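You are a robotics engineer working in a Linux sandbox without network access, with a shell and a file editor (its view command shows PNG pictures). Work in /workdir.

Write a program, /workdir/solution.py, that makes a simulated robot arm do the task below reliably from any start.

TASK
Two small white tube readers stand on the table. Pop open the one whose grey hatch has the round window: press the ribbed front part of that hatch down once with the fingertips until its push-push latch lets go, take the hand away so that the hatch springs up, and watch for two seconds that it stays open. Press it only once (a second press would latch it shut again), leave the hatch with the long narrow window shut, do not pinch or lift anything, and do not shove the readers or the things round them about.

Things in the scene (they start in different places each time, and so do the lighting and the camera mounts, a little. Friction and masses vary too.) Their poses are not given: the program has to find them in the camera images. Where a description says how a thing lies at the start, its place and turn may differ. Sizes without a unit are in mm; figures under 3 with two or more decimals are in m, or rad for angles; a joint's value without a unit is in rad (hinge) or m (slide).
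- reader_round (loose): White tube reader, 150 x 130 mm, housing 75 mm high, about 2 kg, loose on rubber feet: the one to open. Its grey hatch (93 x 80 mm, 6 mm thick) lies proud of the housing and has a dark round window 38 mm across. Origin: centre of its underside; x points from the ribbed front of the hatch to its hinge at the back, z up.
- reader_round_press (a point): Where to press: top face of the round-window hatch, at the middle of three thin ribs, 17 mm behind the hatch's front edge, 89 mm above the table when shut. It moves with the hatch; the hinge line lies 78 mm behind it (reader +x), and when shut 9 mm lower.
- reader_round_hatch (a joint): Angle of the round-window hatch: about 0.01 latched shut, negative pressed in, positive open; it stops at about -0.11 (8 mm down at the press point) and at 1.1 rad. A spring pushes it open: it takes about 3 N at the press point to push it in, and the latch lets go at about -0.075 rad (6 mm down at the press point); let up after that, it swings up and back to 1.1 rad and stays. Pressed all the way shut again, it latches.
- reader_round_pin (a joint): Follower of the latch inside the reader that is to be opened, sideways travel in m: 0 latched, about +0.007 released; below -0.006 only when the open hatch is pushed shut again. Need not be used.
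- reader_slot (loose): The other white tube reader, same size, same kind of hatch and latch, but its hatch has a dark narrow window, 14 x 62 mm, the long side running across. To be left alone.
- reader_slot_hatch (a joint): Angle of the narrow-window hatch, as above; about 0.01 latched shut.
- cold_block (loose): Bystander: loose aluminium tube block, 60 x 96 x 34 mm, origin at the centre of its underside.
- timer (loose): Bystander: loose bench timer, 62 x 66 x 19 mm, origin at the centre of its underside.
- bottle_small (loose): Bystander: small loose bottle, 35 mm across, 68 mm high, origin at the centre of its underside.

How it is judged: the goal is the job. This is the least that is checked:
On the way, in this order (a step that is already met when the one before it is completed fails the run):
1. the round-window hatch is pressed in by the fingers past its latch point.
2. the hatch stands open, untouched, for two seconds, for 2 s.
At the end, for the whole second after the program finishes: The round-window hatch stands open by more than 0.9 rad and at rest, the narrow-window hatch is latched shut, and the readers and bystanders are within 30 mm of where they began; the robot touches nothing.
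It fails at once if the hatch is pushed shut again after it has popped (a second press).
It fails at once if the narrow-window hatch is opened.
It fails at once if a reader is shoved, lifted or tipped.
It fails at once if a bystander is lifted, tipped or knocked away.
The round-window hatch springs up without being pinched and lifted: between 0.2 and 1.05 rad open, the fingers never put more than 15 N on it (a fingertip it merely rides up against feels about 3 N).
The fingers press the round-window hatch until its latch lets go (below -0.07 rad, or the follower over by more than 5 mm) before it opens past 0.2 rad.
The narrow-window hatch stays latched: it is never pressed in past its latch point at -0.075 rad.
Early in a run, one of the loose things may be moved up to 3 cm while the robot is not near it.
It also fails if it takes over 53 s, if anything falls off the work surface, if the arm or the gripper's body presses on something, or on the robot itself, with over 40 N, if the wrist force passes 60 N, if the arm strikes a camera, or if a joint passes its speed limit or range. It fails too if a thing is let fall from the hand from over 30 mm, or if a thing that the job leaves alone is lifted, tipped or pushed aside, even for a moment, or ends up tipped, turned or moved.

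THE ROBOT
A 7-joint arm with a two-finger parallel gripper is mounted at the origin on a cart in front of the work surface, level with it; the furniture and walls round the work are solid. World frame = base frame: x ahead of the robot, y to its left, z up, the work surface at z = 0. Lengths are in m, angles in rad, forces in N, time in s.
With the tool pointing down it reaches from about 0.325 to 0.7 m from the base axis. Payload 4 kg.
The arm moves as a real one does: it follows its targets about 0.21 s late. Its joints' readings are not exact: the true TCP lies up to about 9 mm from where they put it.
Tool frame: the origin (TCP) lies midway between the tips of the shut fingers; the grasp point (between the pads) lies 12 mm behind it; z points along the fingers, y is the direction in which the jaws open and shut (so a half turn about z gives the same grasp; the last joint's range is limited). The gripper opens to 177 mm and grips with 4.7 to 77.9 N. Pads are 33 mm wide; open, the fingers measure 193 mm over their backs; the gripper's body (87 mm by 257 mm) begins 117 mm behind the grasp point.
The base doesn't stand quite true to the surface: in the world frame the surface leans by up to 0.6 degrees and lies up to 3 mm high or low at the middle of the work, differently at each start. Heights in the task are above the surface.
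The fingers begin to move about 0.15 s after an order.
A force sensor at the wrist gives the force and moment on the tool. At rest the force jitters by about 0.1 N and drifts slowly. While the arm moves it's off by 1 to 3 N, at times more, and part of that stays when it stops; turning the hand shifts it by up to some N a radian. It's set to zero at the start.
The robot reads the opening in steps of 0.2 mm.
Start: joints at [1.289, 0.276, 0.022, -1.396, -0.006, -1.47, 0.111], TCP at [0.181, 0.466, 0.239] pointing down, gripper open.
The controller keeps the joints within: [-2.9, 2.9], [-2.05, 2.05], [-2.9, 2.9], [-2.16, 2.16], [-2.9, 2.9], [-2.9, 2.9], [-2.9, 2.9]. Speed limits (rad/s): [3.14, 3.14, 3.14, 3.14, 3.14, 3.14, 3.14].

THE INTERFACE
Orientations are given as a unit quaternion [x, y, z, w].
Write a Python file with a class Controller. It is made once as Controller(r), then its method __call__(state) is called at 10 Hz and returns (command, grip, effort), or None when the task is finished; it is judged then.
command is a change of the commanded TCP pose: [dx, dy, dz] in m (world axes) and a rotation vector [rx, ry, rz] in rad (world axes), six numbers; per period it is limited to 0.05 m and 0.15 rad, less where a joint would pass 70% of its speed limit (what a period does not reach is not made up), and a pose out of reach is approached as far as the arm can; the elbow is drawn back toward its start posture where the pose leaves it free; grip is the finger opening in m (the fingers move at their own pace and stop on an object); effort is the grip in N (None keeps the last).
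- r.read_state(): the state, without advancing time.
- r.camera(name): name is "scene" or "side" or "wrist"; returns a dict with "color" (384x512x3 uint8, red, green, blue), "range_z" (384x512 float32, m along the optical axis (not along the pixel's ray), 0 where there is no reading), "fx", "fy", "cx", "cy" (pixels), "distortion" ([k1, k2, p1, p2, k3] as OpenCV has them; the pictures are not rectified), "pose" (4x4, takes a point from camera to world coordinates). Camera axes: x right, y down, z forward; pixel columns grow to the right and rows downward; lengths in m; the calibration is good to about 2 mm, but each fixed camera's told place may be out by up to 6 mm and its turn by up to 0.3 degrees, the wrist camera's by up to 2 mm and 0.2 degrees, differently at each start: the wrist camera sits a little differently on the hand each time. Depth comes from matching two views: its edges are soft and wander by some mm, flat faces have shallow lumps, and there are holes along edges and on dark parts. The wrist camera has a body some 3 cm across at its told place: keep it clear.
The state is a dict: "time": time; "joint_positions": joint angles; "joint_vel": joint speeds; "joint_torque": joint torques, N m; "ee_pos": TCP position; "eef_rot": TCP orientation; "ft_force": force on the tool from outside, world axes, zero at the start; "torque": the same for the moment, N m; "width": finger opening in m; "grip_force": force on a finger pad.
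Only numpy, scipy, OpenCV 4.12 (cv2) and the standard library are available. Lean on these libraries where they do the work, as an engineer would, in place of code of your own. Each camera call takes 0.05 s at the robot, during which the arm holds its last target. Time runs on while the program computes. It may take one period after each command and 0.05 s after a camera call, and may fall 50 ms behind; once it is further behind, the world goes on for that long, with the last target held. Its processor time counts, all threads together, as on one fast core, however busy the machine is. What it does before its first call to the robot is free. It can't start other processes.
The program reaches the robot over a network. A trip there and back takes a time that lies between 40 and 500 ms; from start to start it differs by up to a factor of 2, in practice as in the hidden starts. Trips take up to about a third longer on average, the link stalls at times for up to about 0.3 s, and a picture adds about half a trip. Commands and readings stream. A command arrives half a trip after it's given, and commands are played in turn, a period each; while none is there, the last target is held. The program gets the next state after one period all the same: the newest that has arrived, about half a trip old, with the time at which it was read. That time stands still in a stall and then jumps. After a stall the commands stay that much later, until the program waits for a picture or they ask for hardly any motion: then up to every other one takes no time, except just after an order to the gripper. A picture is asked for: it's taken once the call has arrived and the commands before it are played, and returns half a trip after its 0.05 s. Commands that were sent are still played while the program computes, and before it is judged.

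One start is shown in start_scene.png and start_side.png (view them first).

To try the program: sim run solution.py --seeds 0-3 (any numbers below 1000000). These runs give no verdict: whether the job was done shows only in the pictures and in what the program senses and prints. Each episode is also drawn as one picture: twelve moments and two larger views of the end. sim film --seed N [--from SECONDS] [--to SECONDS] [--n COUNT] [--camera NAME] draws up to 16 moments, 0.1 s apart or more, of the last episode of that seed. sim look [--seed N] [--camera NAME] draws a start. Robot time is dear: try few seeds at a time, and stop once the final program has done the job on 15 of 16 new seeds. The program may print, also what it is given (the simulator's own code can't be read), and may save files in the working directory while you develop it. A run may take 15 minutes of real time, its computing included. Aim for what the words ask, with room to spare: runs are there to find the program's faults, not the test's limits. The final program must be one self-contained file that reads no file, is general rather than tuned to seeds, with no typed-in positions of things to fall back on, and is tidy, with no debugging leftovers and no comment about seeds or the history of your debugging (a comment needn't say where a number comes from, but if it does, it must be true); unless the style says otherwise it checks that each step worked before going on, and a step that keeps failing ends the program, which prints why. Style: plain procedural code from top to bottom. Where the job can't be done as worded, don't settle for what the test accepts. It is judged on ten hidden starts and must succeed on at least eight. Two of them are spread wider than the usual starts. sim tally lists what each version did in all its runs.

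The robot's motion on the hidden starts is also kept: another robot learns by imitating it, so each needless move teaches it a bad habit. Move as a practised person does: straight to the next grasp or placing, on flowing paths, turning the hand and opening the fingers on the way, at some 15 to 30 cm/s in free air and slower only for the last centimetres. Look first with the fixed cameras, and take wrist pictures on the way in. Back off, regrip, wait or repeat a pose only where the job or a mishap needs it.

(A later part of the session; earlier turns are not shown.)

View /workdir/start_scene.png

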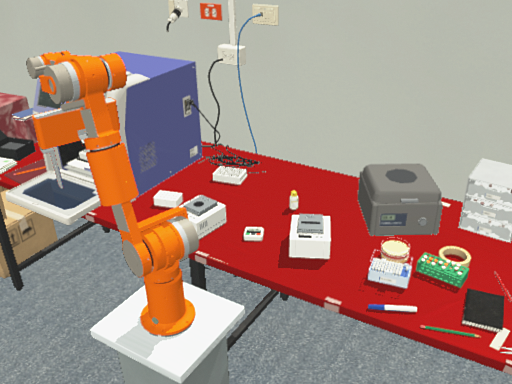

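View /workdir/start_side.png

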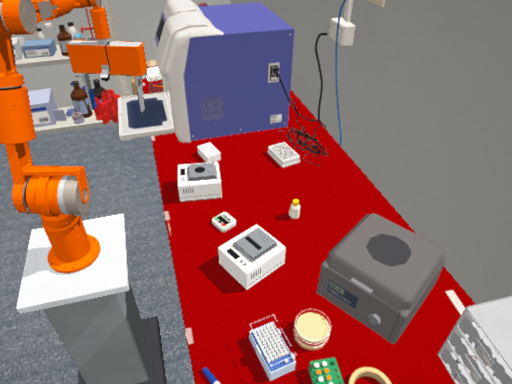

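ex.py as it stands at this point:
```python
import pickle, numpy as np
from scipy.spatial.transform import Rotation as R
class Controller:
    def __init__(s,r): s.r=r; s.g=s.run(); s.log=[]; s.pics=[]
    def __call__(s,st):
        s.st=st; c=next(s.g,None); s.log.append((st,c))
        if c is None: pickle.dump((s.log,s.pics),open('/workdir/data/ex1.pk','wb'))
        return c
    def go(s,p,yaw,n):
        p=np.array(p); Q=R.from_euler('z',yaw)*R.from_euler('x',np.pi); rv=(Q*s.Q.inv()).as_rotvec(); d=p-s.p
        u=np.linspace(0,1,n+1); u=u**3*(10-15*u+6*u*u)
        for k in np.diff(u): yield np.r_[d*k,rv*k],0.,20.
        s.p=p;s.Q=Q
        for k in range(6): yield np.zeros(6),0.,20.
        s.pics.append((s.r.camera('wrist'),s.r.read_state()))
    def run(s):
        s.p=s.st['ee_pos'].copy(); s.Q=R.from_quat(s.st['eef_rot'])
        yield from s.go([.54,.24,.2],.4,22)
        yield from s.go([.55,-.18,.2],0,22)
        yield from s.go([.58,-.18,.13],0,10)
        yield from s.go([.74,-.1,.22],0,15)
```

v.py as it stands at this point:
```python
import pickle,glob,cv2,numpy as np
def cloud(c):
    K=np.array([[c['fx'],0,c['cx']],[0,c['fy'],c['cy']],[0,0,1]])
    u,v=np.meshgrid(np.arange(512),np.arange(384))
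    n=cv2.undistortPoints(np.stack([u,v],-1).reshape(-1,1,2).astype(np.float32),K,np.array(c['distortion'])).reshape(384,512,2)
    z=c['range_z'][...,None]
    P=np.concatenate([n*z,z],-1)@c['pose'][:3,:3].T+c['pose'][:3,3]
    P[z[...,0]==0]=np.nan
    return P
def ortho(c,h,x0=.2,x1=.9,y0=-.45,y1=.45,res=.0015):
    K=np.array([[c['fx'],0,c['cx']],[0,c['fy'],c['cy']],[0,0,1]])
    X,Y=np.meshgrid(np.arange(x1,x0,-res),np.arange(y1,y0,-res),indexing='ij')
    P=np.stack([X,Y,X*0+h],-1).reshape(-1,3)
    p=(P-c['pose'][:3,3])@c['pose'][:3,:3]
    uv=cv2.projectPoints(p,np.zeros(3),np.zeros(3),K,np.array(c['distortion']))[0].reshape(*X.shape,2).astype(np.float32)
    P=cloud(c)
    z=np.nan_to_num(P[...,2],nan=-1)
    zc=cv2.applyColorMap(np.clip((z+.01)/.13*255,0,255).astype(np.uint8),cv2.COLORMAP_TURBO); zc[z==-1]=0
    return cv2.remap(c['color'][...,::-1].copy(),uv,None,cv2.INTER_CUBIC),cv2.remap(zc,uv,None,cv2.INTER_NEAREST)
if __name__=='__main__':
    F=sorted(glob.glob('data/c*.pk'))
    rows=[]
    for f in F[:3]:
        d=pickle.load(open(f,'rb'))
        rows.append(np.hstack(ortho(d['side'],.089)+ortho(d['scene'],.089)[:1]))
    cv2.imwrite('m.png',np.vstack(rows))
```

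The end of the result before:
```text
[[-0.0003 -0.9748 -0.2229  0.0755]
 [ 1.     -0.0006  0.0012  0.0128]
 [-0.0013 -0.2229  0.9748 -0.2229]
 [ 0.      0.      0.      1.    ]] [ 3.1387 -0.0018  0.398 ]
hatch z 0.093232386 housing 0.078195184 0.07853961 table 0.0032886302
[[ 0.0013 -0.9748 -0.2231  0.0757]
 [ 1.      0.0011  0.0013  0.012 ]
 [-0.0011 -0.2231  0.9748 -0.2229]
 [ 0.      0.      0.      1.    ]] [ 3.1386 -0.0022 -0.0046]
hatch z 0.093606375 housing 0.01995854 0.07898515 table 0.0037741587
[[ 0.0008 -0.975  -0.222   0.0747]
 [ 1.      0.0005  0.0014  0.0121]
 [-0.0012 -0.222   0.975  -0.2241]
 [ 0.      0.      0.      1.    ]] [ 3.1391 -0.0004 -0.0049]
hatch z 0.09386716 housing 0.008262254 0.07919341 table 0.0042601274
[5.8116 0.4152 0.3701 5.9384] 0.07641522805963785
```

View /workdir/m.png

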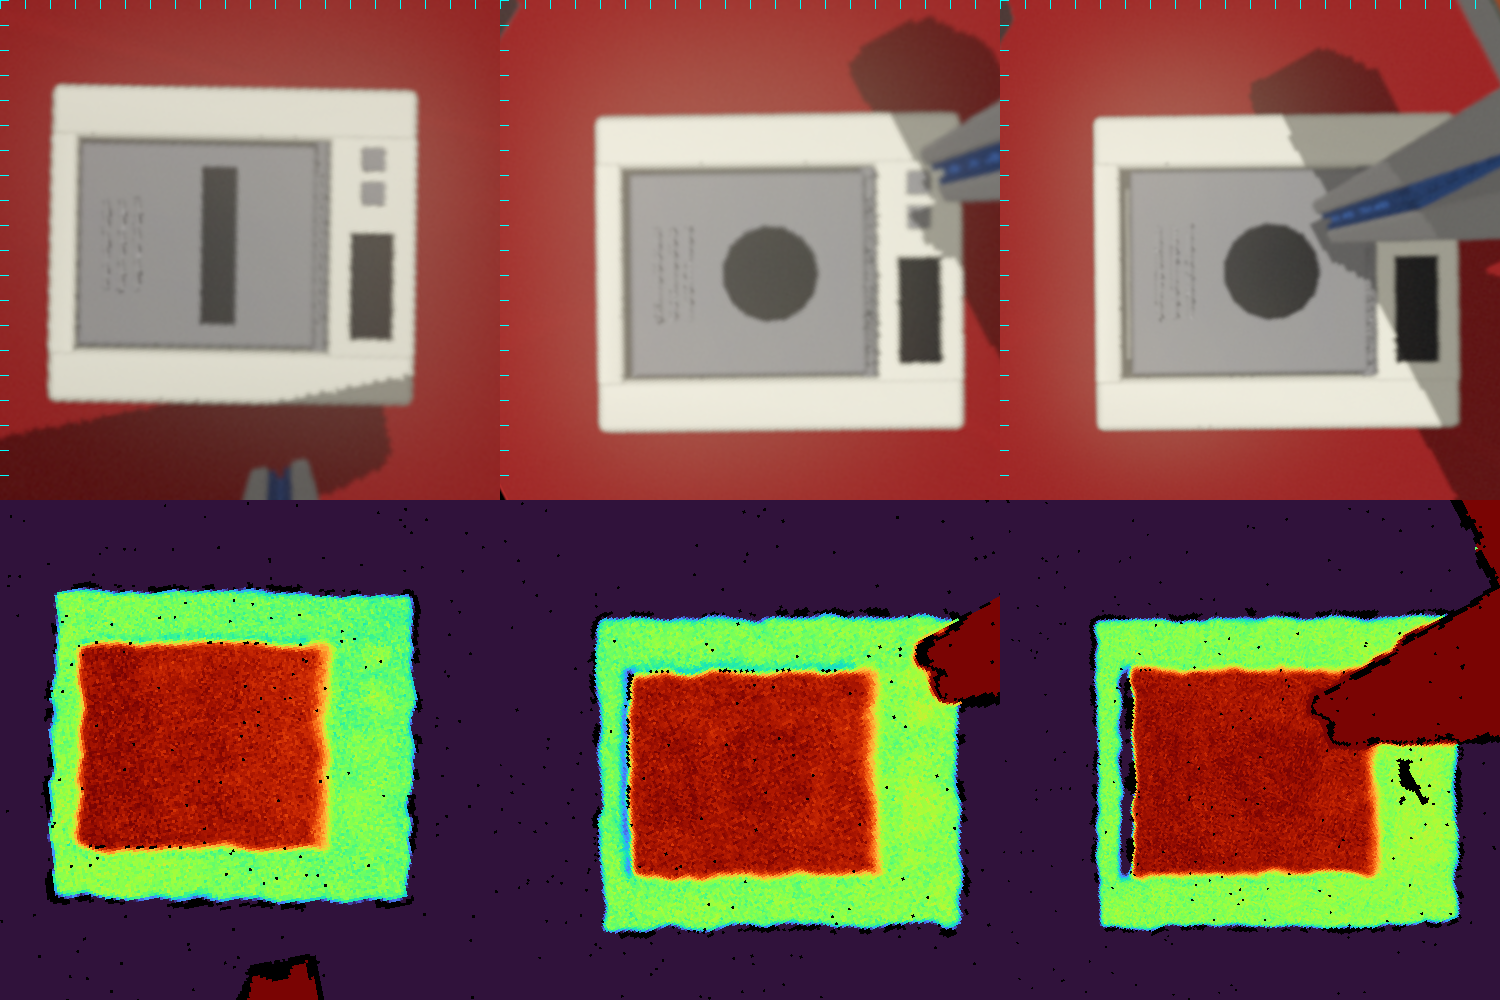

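```bash
cd /workdir; cat > per.py <<'E'
"""Pop open the tube reader whose hatch has the round window.

Find the reader with a fixed camera, fly to a spot just above it, measure it again with the
wrist camera, press the ribs with the shut fingertips until the hatch meets its stop, lift the
hand away, and watch the hatch stay open.
"""
from collections import namedtuple

import cv2
import numpy as np
from scipy.spatial.transform import Rotation

cv2.setNumThreads(1)

# The reader in its own frame: x from the ribs to the hinge, z up, m.
# Rectangles are (x0, x1, y0, y1).
HOUSING = (-0.075, 0.075, -0.065, 0.065)
HATCH = (-0.058, 0.039, -0.040, 0.040)          # with its hinge
DISPLAY = (0.049, 0.066, -0.037, 0.006)
SLOT = (-0.011, 0.003, -0.031, 0.031)
WINDOW_X, WINDOW_RADIUS = -0.004, 0.019
HOUSING_Z, HATCH_Z = 0.075, 0.088
PRESS_POINT = np.array([-0.041, 0.0, 0.089])
HINGE = PRESS_POINT + [0.078, 0.0, -0.009]

# Seeing
REACH = 0.85                # readers are sought within this distance of the base
MIN_MATCH = 0.55            # least correlation with the drawing of a reader
MIN_LEAD = 0.03             # least lead of the round-window drawing over the narrow one

Reader = namedtuple("Reader", "origin yaw match lead")


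# ---------------------------------------------------------------- seeing

def turn_z(angle):
    return Rotation.from_euler("z", angle)


def to_world(reader, point):
    return reader.origin + turn_z(reader.yaw).apply(point)


def to_reader(reader, points):
    return turn_z(-reader.yaw).apply(points - reader.origin)


def intrinsics(picture):
    matrix = np.array([[picture["fx"], 0, picture["cx"]], [0, picture["fy"], picture["cy"]], [0, 0, 1]])
    return matrix, np.asarray(picture["distortion"], float)


def point_cloud(picture, stride):
    """World points of every stride-th pixel that has a depth reading."""
    depth = picture["range_z"][::stride, ::stride]
    rows, cols = np.nonzero(depth)
    pixels = stride * np.column_stack([cols, rows]).astype(np.float32)
    rays = cv2.undistortPoints(pixels[:, None], *intrinsics(picture))[:, 0]
    points = np.column_stack([rays, np.ones(len(rays))]) * depth[rows, cols, None]
    return points @ picture["pose"][:3, :3].T + picture["pose"][:3, 3]


def reader_high_spots(cloud):
    """Centres, at table level, of broad flat things that are about as high as a reader."""
    cloud = cloud[(np.hypot(cloud[:, 0], cloud[:, 1]) < REACH + 0.1) & (cloud[:, 0] > 0)]
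    table = cloud[np.abs(cloud[:, 2]) < 0.025, 2]
    if len(table) == 0:
        return []
    height = cloud[:, 2] - np.median(table)
    tops = cloud[np.abs(height - (HOUSING_Z + HATCH_Z) / 2) < 0.022]
    cell = 0.005
    grid = np.zeros((200, 400), np.float32)
    grid[(tops[:, 0] / cell).astype(int), (tops[:, 1] / cell + 200).astype(int)] = 1
    grid = cv2.morphologyEx(grid, cv2.MORPH_CLOSE, np.ones((3, 3)))
    disc = cv2.getStructuringElement(cv2.MORPH_ELLIPSE, (29, 29)).astype(np.float32)
    filled = cv2.filter2D(grid, -1, disc / disc.sum())
    spots = []
    while filled.max() > 0.45 and len(spots) < 5:
        col, row = cv2.minMaxLoc(filled)[3]
        cv2.circle(filled, (col, row), 24, 0, -1)
        xy = cell * np.array([row + 0.5, col - 199.5])
        near = tops[np.linalg.norm(tops[:, :2] - xy, axis=1) < 0.06, 2]
        spots.append(np.append(xy, np.percentile(near, 70) - HATCH_Z))
    return spots


def top_view(picture, spot, cell, size):
    """The picture laid on the plane of the housing's top: column = x, row = y, spot in the middle."""
    steps = (np.arange(size) - (size - 1) / 2) * cell
    x, y = np.meshgrid(steps, steps)
    points = spot + np.column_stack([x.ravel(), y.ravel(), np.full(x.size, HOUSING_Z)])
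    points = (points - picture["pose"][:3, 3]) @ picture["pose"][:3, :3]
    pixels = cv2.projectPoints(points, np.zeros(3), np.zeros(3), *intrinsics(picture))[0]
    pixels = pixels.reshape(size, size, 2).astype(np.float32)
    grey = cv2.cvtColor(picture["color"], cv2.COLOR_RGB2GRAY).astype(np.float32)
    view = cv2.remap(grey, pixels, None, cv2.INTER_LINEAR)
    depth = cv2.remap(picture["range_z"], pixels, None, cv2.INTER_NEAREST)
    hidden = (depth > 0) & (depth < points[:, 2].reshape(size, size) - 0.05)
    view[hidden] = np.median(view[size // 3:-size // 3, size // 3:-size // 3])
    return view


def corners(rectangle):
    x0, x1, y0, y1 = rectangle
    return np.array([[x0, y0], [x1, y0], [x1, y1], [x0, y1]])


def reader_drawings(eye, cell):
    """Top views of the round-window and the narrow-window reader seen from eye (reader frame)."""
    half = (corners(HOUSING)[2] / cell).astype(int) - 1

    def draw(image, outline, z, shade):
        outline = eye[:2] + (outline - eye[:2]) * (eye[2] - HOUSING_Z) / (eye[2] - z)
        vertices = np.round(16 * (outline / cell + half)).astype(np.int32)
        cv2.fillConvexPoly(image, vertices, shade, cv2.LINE_8, 4)

    with_circle = np.full(2 * half[::-1] + 1, 230, np.uint8)
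    draw(with_circle, corners(DISPLAY), HOUSING_Z, 60)
    draw(with_circle, corners(HATCH), HOUSING_Z, 120)
    draw(with_circle, corners(HATCH), HATCH_Z, 150)
    with_slot = with_circle.copy()
    angles = np.linspace(0, 2 * np.pi, 16, endpoint=False)
    circle = [WINDOW_X, 0] + WINDOW_RADIUS * np.column_stack([np.cos(angles), np.sin(angles)])
    draw(with_circle, circle, HATCH_Z, 60)
    draw(with_slot, corners(SLOT), HATCH_Z, 60)
    return [cv2.GaussianBlur(image.astype(np.float32), (0, 0), 0.002 / cell) for image in (with_circle, with_slot)]


def fit_reader(picture, spot, yaws, slack, cell):
    """The pose, at one of yaws and within slack of spot, at which a reader's drawing fits best."""
    size = int(2 * (0.1 + slack) / cell)
    view = top_view(picture, spot, cell, size)
    margin = int(slack / cell)
    best, scores = None, np.full(2, -1.0)
    for yaw in yaws:
        turn = turn_z(yaw).as_matrix()
        drawings = reader_drawings((picture["pose"][:3, 3] - spot) @ turn, cell)
        shape = np.array(drawings[0].shape[::-1]) + 2 * margin
        warp = np.column_stack([turn[:2, :2], (size - 1) / 2 - turn[:2, :2] @ (shape - 1) / 2])
        turned = cv2.warpAffine(view, warp, tuple(shape), flags=cv2.INTER_LINEAR | cv2.WARP_INVERSE_MAP)
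        for kind, drawing in enumerate(drawings):
            _, score, _, at = cv2.minMaxLoc(cv2.matchTemplate(turned, drawing, cv2.TM_CCOEFF_NORMED))
            if score > scores.max():
                best = spot + turn[:, :2] @ (np.array(at) - margin) * cell, yaw
            scores[kind] = max(scores[kind], score)
    return Reader(*best, match=scores.max(), lead=scores[0] - scores[1])


def find_readers(picture, cloud):
    out = []
    for spot in reader_high_spots(cloud):
        rough = fit_reader(picture, spot, np.radians(np.arange(0, 360, 10)), 0.03, 0.003)
        out.append((spot, rough, fit_reader(picture, rough.origin, rough.yaw + np.radians(np.arange(-8, 9, 2)), 0.008, 0.0015)))
    return out
E
cat > t.py <<'E'
import pickle,glob,time,sys
from per import *
np.set_printoptions(precision=4,suppress=True,linewidth=200)
pics=[]
for f in sorted(glob.glob('data/c*.pk')):
    d=pickle.load(open(f,'rb')); pics+=[('side',d['side'],1),('scene',d['scene'],1)]
pics+=[('wrist',c,2) for c,_ in pickle.load(open('data/ex1.pk','rb'))[1]]
for n,c,s in pics:
    t=time.process_time(); cl=point_cloud(c,s); t1=time.process_time(); o=find_readers(c,cl); print(n,round(t1-t,3),round(time.process_time()-t1,3))
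    for sp,r,f in o: print('   ',sp,f.origin,round(np.degrees(f.yaw)),'m %.2f lead %.3f | rough %.2f %.3f'%(f.match,f.lead,r.match,r.lead))
E
OMP_NUM_THREADS=1 python3 t.py
```

```text
side 0.038 0.19
    [ 0.6175  0.2625 -0.0051] [ 0.6147  0.2696 -0.0051] 280 m 0.94 lead -0.040 | rough 0.92 -0.037
    [ 0.6125 -0.1775 -0.0031] [ 0.611  -0.1801 -0.0031] 152 m 0.95 lead 0.055 | rough 0.91 0.057
scene 0.03 0.425
    [ 0.6075 -0.1775  0.0023] [ 0.6095 -0.1769  0.0023] 152 m 0.92 lead 0.056 | rough 0.89 0.049
    [0.6025 0.2625 0.0026] [0.6133 0.2705 0.0026] 278 m 0.91 lead -0.050 | rough 0.89 -0.052
    [ 0.2275  0.6575 -0.0193] [ 0.2502  0.7054 -0.0193] 108 m 0.66 lead -0.001 | rough 0.63 0.003
    [ 0.3125  0.7425 -0.0179] [ 0.2884  0.6979 -0.0179] 14 m 0.44 lead -0.007 | rough 0.38 -0.003
    [ 0.1925  0.8475 -0.0173] [ 0.2402  0.8244 -0.0173] 106 m 0.51 lead -0.002 | rough 0.44 0.004
side 0.029 0.436
    [0.6325 0.2125 0.0044] [0.6278 0.2124 0.0044] 110 m 0.87 lead 0.052 | rough 0.83 0.045
    [ 0.6625 -0.1725 -0.0002] [ 0.6678 -0.171  -0.0002] 54 m 0.85 lead -0.057 | rough 0.77 -0.048
    [ 0.3475  0.6575 -0.0204] [ 0.3092  0.6891 -0.0204] 184 m 0.51 lead 0.001 | rough 0.50 0.008
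    [ 0.3275  0.8175 -0.0232] [ 0.326   0.78   -0.0232] 90 m 0.48 lead -0.008 | rough 0.46 -0.003
    [ 0.2025  0.8575 -0.0146] [ 0.2363  0.8579 -0.0146] 272 m 0.41 lead 0.011 | rough 0.44 0.031
scene 0.031 0.444
    [ 0.2275  0.6725 -0.0193] [ 0.2515  0.7149 -0.0193] 104 m 0.69 lead -0.005 | rough 0.67 -0.003
    [ 0.2225  0.8475 -0.0202] [ 0.2535  0.8905 -0.0202] 96 m 0.65 lead -0.006 | rough 0.60 -0.005
    [ 0.6575 -0.1725 -0.0015] [ 0.6614 -0.1679 -0.0015] 52 m 0.89 lead -0.036 | rough 0.85 -0.028
    [0.6175 0.2175 0.0037] [0.6228 0.2162 0.0037] 110 m 0.86 lead 0.047 | rough 0.84 0.044
    [ 0.3075  0.7625 -0.0204] [ 0.2548  0.7682 -0.0204] 124 m 0.47 lead -0.003 | rough 0.39 -0.002
side 0.032 0.188
    [ 0.5425 -0.2025 -0.0096] [ 0.5417 -0.2072 -0.0096] 102 m 0.89 lead 0.057 | rough 0.88 0.058
    [ 0.4175  0.2075 -0.0118] [ 0.4063  0.2138 -0.0118] 312 m 0.90 lead -0.054 | rough 0.87 -0.053
scene 0.033 0.189
    [ 0.5225 -0.2075  0.0016] [ 0.5292 -0.2109  0.0016] 102 m 0.89 lead 0.056 | rough 0.83 0.056
    [ 0.4075  0.1975 -0.0002] [ 0.3956  0.2071 -0.0002] 312 m 0.76 lead -0.065 | rough 0.76 -0.069
side 0.034 0.277
    [ 0.5575 -0.2075  0.0042] [ 0.5606 -0.2111  0.0042] 152 m 0.94 lead -0.056 | rough 0.88 -0.052
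    [0.5625 0.1175 0.0048] [0.5542 0.122  0.0048] 346 m 0.92 lead 0.044 | rough 0.86 0.041
    [ 0.2225  0.7225 -0.0173] [ 0.2451  0.6943 -0.0173] 136 m 0.59 lead -0.004 | rough 0.59 -0.003
scene 0.031 0.272
    [ 0.5575 -0.1975  0.0037] [ 0.5584 -0.2049  0.0037] 152 m 0.90 lead -0.058 | rough 0.86 -0.056
    [0.5375 0.1275 0.0006] [0.5522 0.1324 0.0006] 346 m 0.89 lead 0.042 | rough 0.84 0.038
    [ 0.3125  0.7725 -0.0203] [ 0.3048  0.7561 -0.0203] 342 m 0.30 lead -0.003 | rough 0.30 -0.003
side 0.032 0.45
    [ 0.4475 -0.1125  0.0005] [ 0.4463 -0.1134  0.0005] 132 m 0.88 lead 0.055 | rough 0.84 0.050
    [ 0.3025  0.6675 -0.0226] [ 0.2933  0.7075 -0.0226] 214 m 0.62 lead -0.005 | rough 0.64 -0.002
    [0.4625 0.2725 0.0033] [0.465  0.2782 0.0033] 172 m 0.90 lead -0.061 | rough 0.85 -0.057
    [ 0.3275  0.7875 -0.0195] [ 0.3196  0.7543 -0.0195] 82 m 0.46 lead -0.007 | rough 0.48 -0.008
    [ 0.1925  0.8325 -0.013 ] [ 0.235   0.8009 -0.013 ] 92 m 0.44 lead -0.003 | rough 0.41 0.020
scene 0.032 0.451
    [ 0.2225  0.8475 -0.0197] [ 0.2465  0.8715 -0.0197] 92 m 0.65 lead -0.008 | rough 0.63 -0.004
    [ 0.4425 -0.1125 -0.006 ] [ 0.4513 -0.109  -0.006 ] 132 m 0.90 lead 0.058 | rough 0.85 0.057
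    [ 0.2325  0.6625 -0.0287] [ 0.2556  0.7102 -0.0287] 106 m 0.65 lead -0.004 | rough 0.63 0.002
    [ 0.4675  0.2775 -0.0046] [ 0.4712  0.2814 -0.0046] 170 m 0.82 lead -0.051 | rough 0.78 -0.052
    [ 0.3275  0.7875 -0.0254] [ 0.3228  0.8073 -0.0254] 318 m 0.30 lead -0.010 | rough 0.31 -0.008
side 0.035 0.449
    [0.5775 0.0875 0.0029] [0.5738 0.0819 0.0029] 118 m 0.91 lead 0.051 | rough 0.86 0.054
    [ 0.5125 -0.1875  0.0012] [ 0.5172 -0.1874  0.0012] 20 m 0.91 lead -0.066 | rough 0.88 -0.057
    [ 0.3525  0.7925 -0.025 ] [ 0.332  0.755 -0.025] 274 m 0.49 lead -0.004 | rough 0.49 -0.003
    [ 0.2225  0.6625 -0.0249] [ 0.2475  0.7049 -0.0249] 186 m 0.53 lead 0.002 | rough 0.47 0.003
    [ 0.3575  0.6725 -0.0236] [ 0.315   0.7041 -0.0236] 182 m 0.55 lead -0.002 | rough 0.54 0.005
scene 0.026 0.412
    [ 0.5025 -0.1975  0.0046] [ 0.5174 -0.1857  0.0046] 20 m 0.91 lead -0.047 | rough 0.88 -0.048
    [ 0.2225  0.7725 -0.0153] [ 0.2515  0.7349 -0.0153] 94 m 0.58 lead -0.003 | rough 0.57 -0.006
    [0.5625 0.0925 0.0099] [0.5672 0.0814 0.0099] 118 m 0.90 lead 0.046 | rough 0.84 0.043
    [ 0.2125  0.6525 -0.0128] [ 0.2423  0.6963 -0.0128] 104 m 0.59 lead 0.001 | rough 0.54 0.004
    [ 0.2275  0.8925 -0.0152] [ 0.2515  0.8775 -0.0152] 94 m 0.66 lead -0.008 | rough 0.65 -0.006
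wrist 0.008 0.087
    [0.6075 0.2675 0.0052] [0.6077 0.2751 0.0052] 280 m 0.92 lead -0.060 | rough 0.90 -0.058
wrist 0.007 0.083
    [ 0.6075 -0.1675  0.0055] [ 0.6094 -0.1703  0.0055] 154 m 0.85 lead 0.059 | rough 0.83 0.067
wrist 0.007 0.087
    [ 0.6175 -0.1725  0.0059] [ 0.6082 -0.1706  0.0059] 152 m 0.79 lead 0.067 | rough 0.79 0.069
wrist 0.007 0.083
    [ 0.6425 -0.1875  0.0061] [ 0.6118 -0.1719  0.0061] 154 m 0.62 lead 0.082 | rough 0.55 0.080
```

```bash
cd /workdir; python3 - <<'E'
s=open('per.py').read()
s=s[:s.index('def find_readers')]
s=s.replace('''MIN_MATCH = 0.55 ''','''MIN_MATCH = 0.6  ''').replace('MIN_LEAD = 0.03 ','MIN_LEAD = 0.025')
s=s.replace('''Reader = namedtuple''','''# Moving
PERIOD = 0.1
SPEED = 0.28                # m/s in free air
TURN_SPEED = 1.1            # rad/s
RAMP = 0.5                  # s to get up to speed
CREEP = 0.006               # m/s at the hatch
HOVER = 0.07                # height over the ribs for the wrist picture
GAP = 0.005                 # height over the ribs at which the creep begins
MAX_TWIST = 2.0             # largest turn of the hand against the arm's plane
UPRIGHT_REACH = 0.68        # beyond this the hand leans, to keep the elbow bent
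HAND_LENGTH = 0.44          # wrist centre to fingertips
GRIP_EFFORT = 30.0

Reader = namedtuple''')
s+='''def find_round_reader(picture, cloud):
    """The reader with the round window, or None if the picture does not show it clearly."""
    for spot in reader_high_spots(cloud):
        rough = fit_reader(picture, spot, np.radians(np.arange(0, 360, 10)), 0.03, 0.003)
        if rough.lead > 0:
            reader = fit_reader(picture, rough.origin, rough.yaw + np.radians(np.arange(-8, 9, 2)), 0.008, 0.0015)
            if reader.match > MIN_MATCH and reader.lead > MIN_LEAD:
                return reader
    return None


def level_reader(reader, cloud):
    """The reader with its height taken from the front half of the hatch."""
    x, y, z = to_reader(reader, cloud).T
    on_hatch = (np.abs(x - PRESS_POINT[0] - 0.005) < 0.015) & (np.abs(y) < 0.032) & (np.abs(z - HATCH_Z) < 0.01)
    if on_hatch.sum() < 20:
        return None
    return reader._replace(origin=reader.origin + [0, 0, np.median(z[on_hatch]) - HATCH_Z])


# ---------------------------------------------------------------- moving

def wrap(angle, period=2 * np.pi):
    return (angle + period / 2) % period - period / 2


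def pressing_attitude(reader, present):
    """Fingers down with their broad tips along the ribs, by the smaller turn that the wrist allows."""
    point = to_world(reader, PRESS_POINT)
    bearing = np.arctan2(point[1], point[0])
    x_axis = present.apply([1, 0, 0])
    yaw = np.arctan2(x_axis[1], x_axis[0])
    yaw += wrap(reader.yaw + np.pi / 2 - yaw, np.pi)
    if abs(wrap(yaw - bearing)) > MAX_TWIST:
        yaw += np.pi
    lean = np.arcsin(max(0.0, np.hypot(*point[:2]) - UPRIGHT_REACH) / HAND_LENGTH)
    outward = Rotation.from_rotvec(lean * np.array([np.sin(bearing), -np.cos(bearing), 0]))
    return outward * turn_z(yaw) * Rotation.from_euler("x", np.pi)


def step(arm, shift, turn=(0, 0, 0)):
    """One period's command, with the fingers shut."""
    arm.position = arm.position + shift
    arm.attitude = Rotation.from_rotvec(turn) * arm.attitude
    return np.concatenate([shift, turn]), 0.0, GRIP_EFFORT


def glide(arm, via, goal, attitude, speed=SPEED):
    """Move along a curve that bends toward via, turning the hand on the way."""
    u = np.linspace(0, 1, 50)[:, None]
    curve = (1 - u) ** 2 * arm.position + 2 * u * (1 - u) * via + u ** 2 * goal
    along = np.append(0, np.cumsum(np.linalg.norm(np.diff(curve, axis=0), axis=1)))
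    turn = (attitude * arm.attitude.inv()).as_rotvec()
    cruise = max(along[-1] / speed, np.linalg.norm(turn) / TURN_SPEED, 2 * PERIOD)
    shares = np.convolve(np.ones(int(np.ceil(cruise / PERIOD))), np.hanning(round(RAMP / PERIOD) + 2)[1:-1])
    shares /= shares.sum()
    for share, done in zip(shares, np.cumsum(shares)):
        target = np.array([np.interp(done * along[-1], along, axis) for axis in curve.T])
        yield step(arm, target - arm.position, share * turn)

'''
open('base.py','w').write(s)
open('ex.py','w').write(s+'''
import pickle, types, time
def job(arm):
    pic=arm.robot.camera('side'); arm.pics.append(pic)
    reader=find_round_reader(pic,point_cloud(pic,1)); print(reader)
    goal=to_world(reader,PRESS_POINT+[0,0,HOVER])
    mid=(arm.position+goal)/2; via=np.append(mid[:2]*np.hypot(*arm.position[:2])/np.hypot(*mid[:2]),arm.position[2])
    yield from glide(arm,via,goal,pressing_attitude(reader,arm.attitude))
    pic=arm.robot.camera('wrist'); arm.pics.append(pic); cl=point_cloud(pic,2)
    reader=level_reader(find_round_reader(pic,cl),cl); print(reader)
    for k in range(3): yield step(arm,np.zeros(3))
    pic=arm.robot.camera('wrist'); arm.pics.append(pic); cl=point_cloud(pic,2)
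    print(level_reader(find_round_reader(pic,cl),cl))
    goal=to_world(reader,PRESS_POINT+[0,0,GAP]); print('press',to_world(reader,PRESS_POINT))
    yield from glide(arm,goal+[0,0,.03],goal,pressing_attitude(reader,arm.attitude),.15)
    f0=arm.state['ft_force'][2]
    while arm.state['ft_force'][2]-f0<9 and arm.position[2]>goal[2]-.022:
        yield step(arm,np.array([0,0,-CREEP*PERIOD]))
    for k in range(8): yield step(arm,np.zeros(3))
    yield from glide(arm,to_world(reader,PRESS_POINT+[0,0,.02]),to_world(reader,PRESS_POINT+[-.035,0,.07]),arm.attitude,.12)
    for n in ('wrist','side','scene','wrist'): arm.pics.append(arm.robot.camera(n))
    pickle.dump((arm.log,arm.pics,tuple(reader)),open(f'/workdir/data/p{time.time_ns()}.pk','wb'))
class Controller:
    def __init__(s,r):
        st=r.read_state(); s.arm=types.SimpleNamespace(robot=r,state=st,position=np.array(st['ee_pos']),attitude=Rotation.from_quat(st['eef_rot']),log=[],pics=[]); s.g=job(s.arm)
    def __call__(s,st):
        s.arm.state=st; c=next(s.g,None); s.arm.log.append((st,s.arm.position)); return c
''')
E
sim run ex.py --seeds 2-2; cat > a.py <<'E'
from v import *
log,pics,rd=pickle.load(open(sorted(glob.glob('data/p*.pk'))[-1],'rb'))
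np.set_printoptions(precision=4,suppress=True,linewidth=200)
for st,p in log:
    print(round(st['time'],2),p,st['ee_pos'],st['ft_force'].round(2),st['joint_positions'].round(2))
cv2.imwrite('m.png',np.vstack([np.hstack([c['color'][...,::-1] for c in pics[i:i+3]]) for i in(1,4)]))
E
python3 a.py
```

View /workdir/m.png

```text
seed 2: ran (12.77 s, 0.05 s of it while the program computed)
  peaks (forces smoothed over 0.04 s; joint_speed as a share of its limit): {'wrist_N': 17.68, 'joint_speed': 0.17}
  printed:
    Reader(origin=array([0.62698697, 0.21390954, 0.00396613]), yaw=np.float64(1.9198621771937625), match=np.float64(0.8659257888793945), lead=np.float64(0.0514216423034668))
    Reader(origin=array([0.6236255 , 0.21487163, 0.00808994]), yaw=np.float64(1.9547687622336491), match=np.float64(0.7905840873718262), lead=np.float64(0.06703609228134155))
    Reader(origin=array([0.6236255 , 0.21487163, 0.00821485]), yaw=np.float64(1.9547687622336491), match=np.float64(0.7952480316162109), lead=np.float64(0.06554394960403442))
    press [0.63898437 0.17685709 0.09708994]
seed 2 drawn, picture: /workdir/pics/film_8_2.png
1 run
0.0 [0.1813 0.4664 0.2383] [0.1795 0.4677 0.2383] [0. 0. 0.] [ 1.29  0.28  0.03 -1.4  -0.01 -1.47  0.11]
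0.42 [0.1887 0.4609 0.2383] [0.1795 0.4678 0.2384] [-0.04 -0.12 -0.06] [ 1.29  0.28  0.03 -1.4  -0.01 -1.47  0.11]
0.52 [0.2036 0.45   0.2381] [0.1795 0.4678 0.2384] [-0.02 -0.15 -0.11] [ 1.29  0.28  0.03 -1.4  -0.01 -1.47  0.11]
0.62 [0.2242 0.4352 0.2375] [0.1795 0.4678 0.2384] [-0.02 -0.1  -0.08] [ 1.29  0.28  0.03 -1.4  -0.01 -1.47  0.11]
0.72 [0.2468 0.4192 0.2365] [0.1799 0.4675 0.2388] [-1.22  0.44 -0.12] [ 1.29  0.28  0.03 -1.4  -0.01 -1.47  0.11]
0.82 [0.2694 0.4033 0.2351] [0.1869 0.464  0.24  ] [-0.47  0.57  0.8 ] [ 1.28  0.27  0.02 -1.4  -0.01 -1.47  0.11]
0.92 [0.2922 0.3877 0.2333] [0.1968 0.4562 0.2398] [-0.65 -0.43  0.03] [ 1.27  0.27  0.01 -1.4  -0.   -1.47  0.1 ]
1.01 [0.315  0.3722 0.2312] [0.2107 0.446  0.239 ] [-0.66  0.31  0.64] [ 1.24  0.26 -0.01 -1.41  0.   -1.46  0.09]
1.12 [0.338  0.3569 0.2286] [0.2318 0.431  0.238 ] [ 0.07 -0.34  0.5 ] [ 1.21  0.26 -0.03 -1.42  0.01 -1.46  0.07]
1.22 [0.361  0.3418 0.2257] [0.2533 0.416  0.237 ] [-0.83 -0.98  0.19] [ 1.17  0.26 -0.05 -1.43  0.01 -1.46  0.06]
1.32 [0.3841 0.3269 0.2224] [0.2755 0.4006 0.2366] [-0.51 -1.56 -0.61] [ 1.13  0.26 -0.07 -1.43  0.02 -1.45  0.04]
1.42 [0.4072 0.3122 0.2187] [0.2978 0.3845 0.2354] [ 0.61 -1.32 -1.88] [ 1.09  0.26 -0.09 -1.43  0.02 -1.45  0.02]
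1.52 [0.4304 0.2977 0.2146] [0.3214 0.3665 0.2318] [ 0.39 -0.43 -1.42] [ 1.04  0.27 -0.11 -1.43  0.03 -1.44 -0.  ]
1.62 [0.4537 0.2833 0.2102] [0.3422 0.3526 0.2294] [ 0.13 -0.29 -0.75] [ 1.    0.29 -0.12 -1.42  0.03 -1.44 -0.02]
1.72 [0.477  0.2691 0.2055] [0.365  0.3376 0.2265] [-0.14 -1.1  -1.08] [ 0.95  0.3  -0.14 -1.4   0.04 -1.44 -0.04]
1.82 [0.5003 0.2552 0.2004] [0.3898 0.3216 0.223 ] [ 0.42 -0.51 -0.67] [ 0.9   0.32 -0.15 -1.38  0.05 -1.44 -0.05]
1.9 [0.5237 0.2414 0.195 ] [0.407  0.3106 0.2203] [-0.96 -0.94  1.35] [ 0.86  0.34 -0.15 -1.37  0.05 -1.44 -0.06]
2.0 [0.5471 0.2278 0.1892] [0.4299 0.2962 0.2163] [-1.48  0.06 -0.29] [ 0.82  0.37 -0.16 -1.34  0.06 -1.43 -0.07]
2.11 [0.5706 0.2144 0.1831] [0.4542 0.2815 0.2119] [-0.4 -1.1 -0.9] [ 0.76  0.4  -0.16 -1.31  0.06 -1.43 -0.08]
2.22 [0.594  0.2012 0.1767] [0.4797 0.2671 0.207 ] [-0.75 -0.04 -0.55] [ 0.71  0.43 -0.16 -1.28  0.07 -1.43 -0.09]
2.32 [0.6156 0.1893 0.1706] [0.5034 0.2524 0.2022] [-0.35 -0.57 -0.24] [ 0.66  0.47 -0.16 -1.24  0.07 -1.44 -0.09]
2.42 [0.6312 0.1807 0.1659] [0.5271 0.2377 0.1971] [-1.7  -0.41  0.3 ] [ 0.61  0.5  -0.16 -1.2   0.07 -1.44 -0.09]
2.52 [0.6391 0.1764 0.1636] [0.5504 0.2241 0.1915] [-0.75 -0.95  0.4 ] [ 0.57  0.54 -0.15 -1.15  0.08 -1.45 -0.09]
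2.62 [0.641  0.1754 0.163 ] [0.5756 0.2097 0.185 ] [-0.52 -1.52  0.02] [ 0.52  0.59 -0.14 -1.1   0.08 -1.46 -0.08]
2.69 [0.641  0.1754 0.163 ] [0.5906 0.2015 0.1808] [-0.98 -1.29 -0.34] [ 0.49  0.61 -0.14 -1.06  0.08 -1.47 -0.07]
3.14 [0.641  0.1754 0.163 ] [0.6411 0.1727 0.1648] [-0.68 -1.27 -0.05] [ 0.38  0.71 -0.09 -0.92  0.06 -1.51 -0.03]
3.23 [0.641  0.1754 0.163 ] [0.642  0.1733 0.1642] [-0.8  -1.47  0.08] [ 0.38  0.72 -0.09 -0.92  0.06 -1.51 -0.03]
3.36 [0.6409 0.1754 0.162 ] [0.6424 0.1741 0.1636] [-0.65 -1.23  0.32] [ 0.38  0.72 -0.08 -0.92  0.05 -1.51 -0.03]
3.77 [0.6407 0.1756 0.1579] [0.6434 0.1746 0.1622] [-1.21 -0.93  0.44] [ 0.37  0.72 -0.06 -0.92  0.04 -1.51 -0.02]
3.89 [0.6402 0.1759 0.1498] [0.6429 0.174  0.1615] [-1.01 -0.88  0.19] [ 0.37  0.72 -0.06 -0.92  0.04 -1.51 -0.02]
4.0 [0.6397 0.1763 0.1386] [0.6427 0.1737 0.1619] [-0.78 -0.8   0.37] [ 0.37  0.72 -0.06 -0.92  0.04 -1.51 -0.02]
4.08 [0.6393 0.1766 0.1265] [0.6422 0.1735 0.162 ] [-0.91 -1.27  0.43] [ 0.37  0.72 -0.06 -0.92  0.04 -1.51 -0.02]
4.18 [0.6391 0.1768 0.1153] [0.6424 0.1736 0.161 ] [-1.52 -1.04  0.88] [ 0.37  0.71 -0.05 -0.93  0.03 -1.51 -0.02]
4.29 [0.639  0.1768 0.1072] [0.6423 0.1738 0.1569] [-0.65 -0.72  0.36] [ 0.37  0.71 -0.05 -0.94  0.03 -1.49 -0.02]
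4.4 [0.639  0.1769 0.1031] [0.642  0.1742 0.1489] [-0.88 -0.87  0.2 ] [ 0.36  0.71 -0.04 -0.96  0.03 -1.47 -0.02]
4.49 [0.639  0.1769 0.1021] [0.6417 0.1746 0.1406] [-1.49 -0.24  0.26] [ 0.36  0.71 -0.04 -0.98  0.02 -1.45 -0.03]
4.59 [0.639  0.1769 0.1015] [0.6416 0.175  0.1313] [-0.9  -0.86 -0.02] [ 0.36  0.71 -0.03 -1.    0.02 -1.42 -0.03]
4.68 [0.639  0.1769 0.1009] [0.6416 0.1752 0.1226] [-1.15 -1.46  0.85] [ 0.36  0.71 -0.03 -1.02  0.02 -1.4  -0.03]
4.79 [0.639  0.1769 0.1003] [0.6411 0.1752 0.113 ] [-0.35 -0.7  -0.47] [ 0.36  0.72 -0.02 -1.04  0.01 -1.38 -0.04]
4.9 [0.639  0.1769 0.0997] [0.6409 0.1752 0.107 ] [-0.87 -1.21 -0.33] [ 0.36  0.72 -0.02 -1.05  0.01 -1.37 -0.04]
5.0 [0.639  0.1769 0.0991] [0.6409 0.1752 0.1042] [-1.06 -0.85 -0.78] [ 0.35  0.72 -0.01 -1.06  0.01 -1.36 -0.04]
5.1 [0.639  0.1769 0.0985] [0.6409 0.1751 0.1026] [-0.65 -1.19 -0.42] [ 0.35  0.72 -0.01 -1.06  0.   -1.36 -0.04]
5.2 [0.639  0.1769 0.0979] [0.6408 0.1751 0.1014] [-0.92 -0.98 -0.13] [ 0.35  0.72 -0.   -1.07 -0.   -1.36 -0.03]
5.28 [0.639  0.1769 0.0973] [0.6408 0.1751 0.1006] [-0.95 -1.07  0.21] [ 0.35  0.72  0.   -1.07 -0.   -1.35 -0.03]
5.39 [0.639  0.1769 0.0967] [0.6407 0.1751 0.0995] [-1.34 -0.75  0.11] [ 0.34  0.72  0.01 -1.07 -0.01 -1.35 -0.03]
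5.49 [0.639  0.1769 0.0961] [0.6406 0.1751 0.0985] [-1.26 -0.85  0.25] [ 0.34  0.72  0.01 -1.07 -0.01 -1.35 -0.03]
5.6 [0.639  0.1769 0.0955] [0.6405 0.1751 0.0975] [-1.16 -0.7   0.19] [ 0.34  0.72  0.02 -1.07 -0.01 -1.35 -0.03]
5.67 [0.639  0.1769 0.0949] [0.6405 0.175  0.097 ] [-0.98 -1.06  0.04] [ 0.34  0.72  0.02 -1.08 -0.01 -1.35 -0.03]
5.78 [0.639  0.1769 0.0943] [0.6404 0.175  0.096 ] [-0.99 -0.98  0.6 ] [ 0.34  0.72  0.02 -1.08 -0.02 -1.35 -0.02]
5.89 [0.639  0.1769 0.0937] [0.6404 0.175  0.0953] [-1.28 -1.16  1.81] [ 0.33  0.72  0.03 -1.08 -0.02 -1.35 -0.02]
6.0 [0.639  0.1769 0.0931] [0.6404 0.175  0.0952] [-1.34 -0.98  1.83] [ 0.33  0.72  0.03 -1.08 -0.02 -1.34 -0.02]
6.09 [0.639  0.1769 0.0925] [0.6404 0.175  0.0952] [-1.43 -0.83  2.07] [ 0.33  0.72  0.03 -1.08 -0.02 -1.34 -0.02]
6.16 [0.639  0.1769 0.0919] [0.6404 0.175  0.0951] [-1.31 -0.84  2.44] [ 0.33  0.72  0.03 -1.08 -0.02 -1.34 -0.02]
6.3 [0.639  0.1769 0.0913] [0.6404 0.1749 0.0947] [-0.87 -1.26  2.89] [ 0.33  0.72  0.04 -1.09 -0.03 -1.34 -0.02]
6.39 [0.639  0.1769 0.0907] [0.6405 0.1749 0.0942] [-1.08 -1.22  2.71] [ 0.33  0.72  0.04 -1.09 -0.03 -1.34 -0.02]
6.46 [0.639  0.1769 0.0901] [0.6405 0.1749 0.0938] [-1.33 -1.2   2.95] [ 0.33  0.72  0.04 -1.09 -0.03 -1.34 -0.02]
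6.58 [0.639  0.1769 0.0895] [0.6405 0.1748 0.093 ] [-1.17 -1.54  2.73] [ 0.32  0.72  0.05 -1.09 -0.03 -1.34 -0.01]
6.69 [0.639  0.1769 0.0889] [0.6405 0.1747 0.0923] [-1.18 -1.53  2.69] [ 0.32  0.72  0.05 -1.09 -0.04 -1.33 -0.01]
6.78 [0.639  0.1769 0.0883] [0.6406 0.1747 0.0917] [-0.77 -1.67  2.71] [ 0.32  0.72  0.05 -1.1  -0.04 -1.33 -0.01]
6.9 [0.639  0.1769 0.0877] [0.6406 0.1747 0.091 ] [-1.21 -1.47  3.3 ] [ 0.32  0.72  0.05 -1.1  -0.04 -1.33 -0.01]
6.98 [0.639  0.1769 0.0871] [0.6406 0.1746 0.0905] [-1.27 -1.59  3.5 ] [ 0.32  0.72  0.06 -1.1  -0.04 -1.33 -0.01]
7.1 [0.639  0.1769 0.0865] [0.6406 0.1746 0.0898] [-1.73 -1.69  3.42] [ 0.32  0.72  0.06 -1.1  -0.04 -1.33 -0.01]
7.15 [0.639  0.1769 0.0859] [0.6407 0.1746 0.0895] [-1.53 -1.51  3.6 ] [ 0.32  0.72  0.06 -1.1  -0.04 -1.33 -0.01]
7.3 [0.639  0.1769 0.0853] [0.6407 0.1746 0.0886] [-2.02 -1.68  3.59] [ 0.31  0.72  0.06 -1.1  -0.04 -1.33 -0.01]
7.38 [0.639  0.1769 0.0847] [0.6407 0.1746 0.0881] [-2.16 -1.34  3.48] [ 0.31  0.72  0.06 -1.1  -0.04 -1.32 -0.01]
7.49 [0.639  0.1769 0.0841] [0.6407 0.1745 0.0875] [-2.2  -1.43  3.42] [ 0.31  0.72  0.07 -1.11 -0.05 -1.32 -0.01]
7.58 [0.639  0.1769 0.0835] [0.6407 0.1745 0.087 ] [-2.41 -1.63  4.17] [ 0.31  0.72  0.07 -1.11 -0.05 -1.32 -0.01]
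7.7 [0.639  0.1769 0.0829] [0.6408 0.1745 0.0866] [-3.   -1.87  5.95] [ 0.31  0.72  0.07 -1.11 -0.05 -1.32 -0.01]
7.8 [0.639  0.1769 0.0823] [0.6408 0.1745 0.0864] [-3.54 -2.01  7.49] [ 0.31  0.72  0.07 -1.11 -0.05 -1.32 -0.01]
7.89 [0.639  0.1769 0.0817] [0.6408 0.1745 0.0863] [-3.91 -2.22  8.85] [ 0.31  0.72  0.07 -1.11 -0.05 -1.32 -0.01]
7.99 [0.639  0.1769 0.0817] [0.6408 0.1745 0.0862] [-4.5  -2.15 10.6 ] [ 0.31  0.72  0.07 -1.11 -0.05 -1.32 -0.01]
8.09 [0.639  0.1769 0.0817] [0.6408 0.1745 0.0861] [-4.94 -2.09 12.47] [ 0.31  0.72  0.07 -1.11 -0.05 -1.32 -0.01]
8.2 [0.639  0.1769 0.0817] [0.6408 0.1745 0.086 ] [-5.34 -2.33 14.15] [ 0.31  0.71  0.08 -1.11 -0.05 -1.32 -0.01]
8.29 [0.639  0.1769 0.0817] [0.6409 0.1745 0.0859] [-5.89 -2.36 15.44] [ 0.31  0.71  0.08 -1.11 -0.06 -1.32 -0.01]
8.38 [0.639  0.1769 0.0817] [0.6409 0.1745 0.0858] [-6.2  -2.62 16.31] [ 0.31  0.71  0.08 -1.11 -0.06 -1.31 -0.  ]
8.47 [0.639  0.1769 0.0817] [0.6409 0.1745 0.0858] [-6.09 -2.61 16.52] [ 0.31  0.71  0.08 -1.12 -0.06 -1.31 -0.  ]
8.59 [0.639  0.1769 0.0817] [0.6409 0.1745 0.0858] [-6.18 -2.65 16.59] [ 0.31  0.71  0.08 -1.12 -0.06 -1.31 -0.  ]
8.69 [0.639  0.1769 0.0817] [0.6409 0.1745 0.0858] [-6.36 -2.7  16.67] [ 0.3   0.71  0.08 -1.12 -0.06 -1.31 -0.  ]
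8.8 [0.639  0.1768 0.0827] [0.6409 0.1745 0.0858] [-6.29 -2.64 16.66] [ 0.3   0.71  0.08 -1.12 -0.06 -1.31 -0.  ]
8.85 [0.639  0.1767 0.0866] [0.6409 0.1745 0.0858] [-6.24 -2.6  16.66] [ 0.3   0.71  0.08 -1.12 -0.06 -1.31 -0.  ]
8.99 [0.6394 0.1759 0.0943] [0.6409 0.1745 0.0858] [-6.31 -2.59 16.76] [ 0.3   0.71  0.09 -1.12 -0.06 -1.31 -0.  ]
9.07 [0.6402 0.1738 0.1048] [0.6409 0.1745 0.0858] [-6.34 -2.63 16.78] [ 0.3   0.71  0.09 -1.12 -0.06 -1.31 -0.  ]
9.19 [0.6416 0.1705 0.1159] [0.6409 0.1745 0.0859] [-6.53 -2.95 15.68] [ 0.3   0.71  0.09 -1.12 -0.06 -1.31 -0.  ]
9.28 [0.6432 0.1663 0.1268] [0.6409 0.1745 0.086 ] [-6.32 -3.22 13.05] [ 0.3   0.71  0.09 -1.12 -0.06 -1.31 -0.  ]
9.35 [0.6452 0.1615 0.1372] [0.6407 0.1745 0.0864] [-2.08 -2.01  6.29] [ 0.3   0.71  0.09 -1.12 -0.06 -1.32 -0.  ]
9.46 [0.6473 0.1562 0.1475] [0.6406 0.1745 0.0898] [-0.7  -0.98  1.49] [ 0.3   0.71  0.09 -1.11 -0.06 -1.33  0.  ]
9.6 [0.6494 0.151  0.1566] [0.6405 0.1749 0.1027] [-1.43  0.07  0.2 ] [ 0.3   0.7   0.1  -1.08 -0.06 -1.36 -0.  ]
9.62 [0.6511 0.147  0.1631] [0.6409 0.1744 0.1045] [-1.82  0.26  0.47] [ 0.29  0.7   0.1  -1.08 -0.06 -1.36 -0.  ]
9.79 [0.6519 0.1449 0.1663] [0.6456 0.1663 0.1239] [-1.44 -0.68  0.23] [ 0.28  0.7   0.1  -1.04 -0.07 -1.41 -0.01]
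9.87 [0.6521 0.1444 0.1671] [0.6471 0.1623 0.132 ] [-1.08 -0.79 -0.24] [ 0.27  0.69  0.11 -1.02 -0.07 -1.43 -0.02]
```

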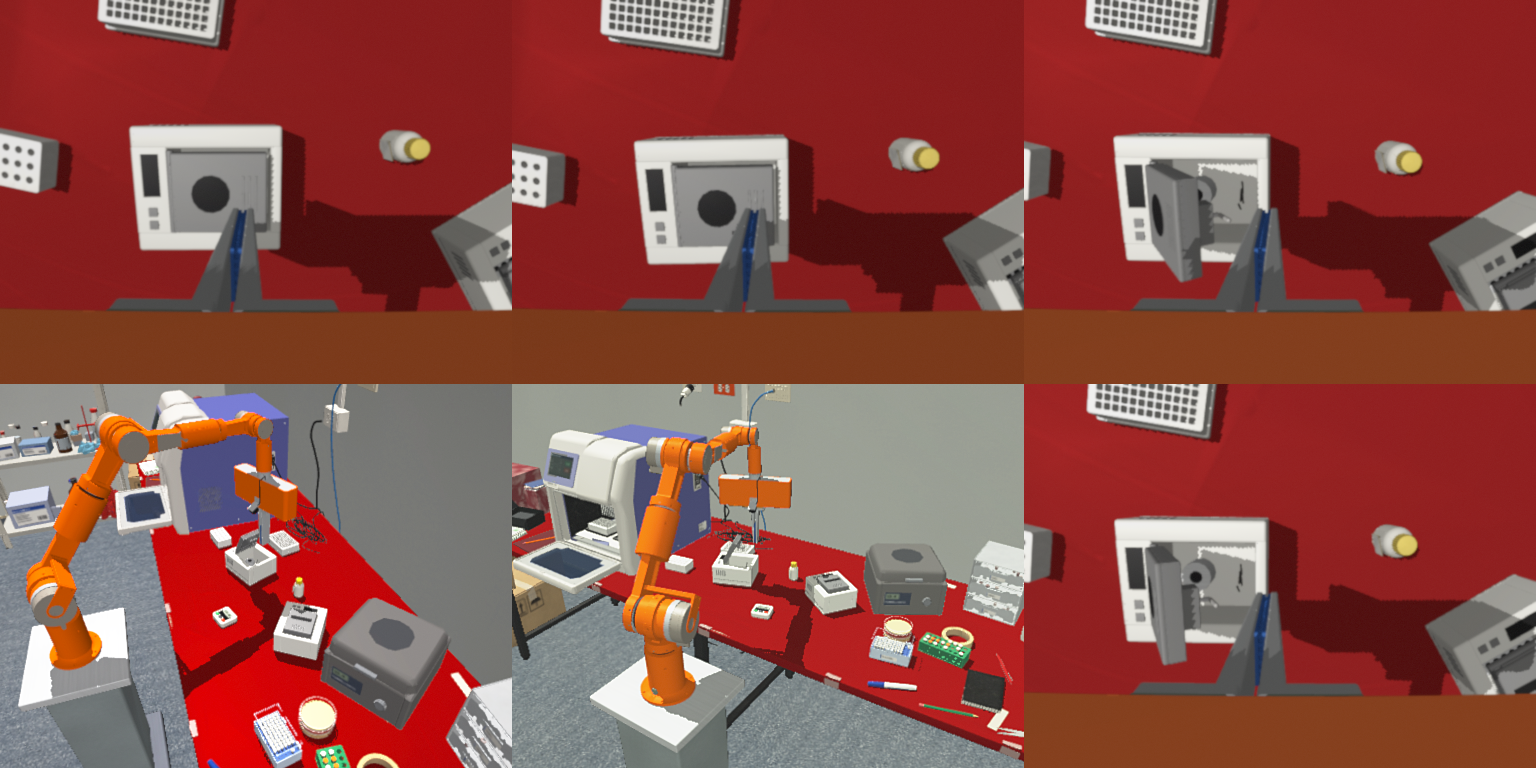

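```bash
cd /workdir; cat > a.py <<'E'
from base import *
import pickle,glob
log,pics,rd=pickle.load(open(sorted(glob.glob('data/p*.pk'))[-1],'rb')); rd=Reader(*rd)
out=[]
for c in [pics[i] for i in(2,3,6,4)]:
    P=to_reader(rd,point_cloud(c,1)); P=P[(abs(P[:,1])<.03)&(abs(P[:,0])<.1)&(P[:,2]<.2)]
    im=np.zeros((400,400,3),np.uint8); im[np.clip(((.2-P[:,2])*2000).astype(int),0,399),((P[:,0]+.1)*2000).astype(int)]=255
    h=(int((HINGE[0]+.1)*2000),int((.2-HINGE[2])*2000));cv2.circle(im,h,190,(0,0,255));cv2.line(im,h,(int(h[0]-190*np.cos(1.1)),int(h[1]-190*np.sin(1.1))),(0,255,0))
    out.append(im)
    a,b=HINGE[0]-P[:,0],P[:,2]-HINGE[2]; r=np.hypot(a,b); k=(r>.06)&(r<.1)&(b>0)
    print(k.sum(),np.percentile(np.arctan2(b,a)[k],[5,25,50,75,95]))
cv2.imwrite('m.png',np.hstack(out))
E
python3 a.py
```

View /workdir/m.png

```text
1481 [0.07007109 0.09198011 0.10639715 0.12325347 0.22626609]
3266 [0.69739824 0.87896255 0.96478998 1.04163991 1.07347737]
2923 [0.80139746 0.95183605 1.0527386  1.12320258 1.17984027]
123 [0.77612759 0.89893321 0.98873427 1.05405978 1.21673374]
```

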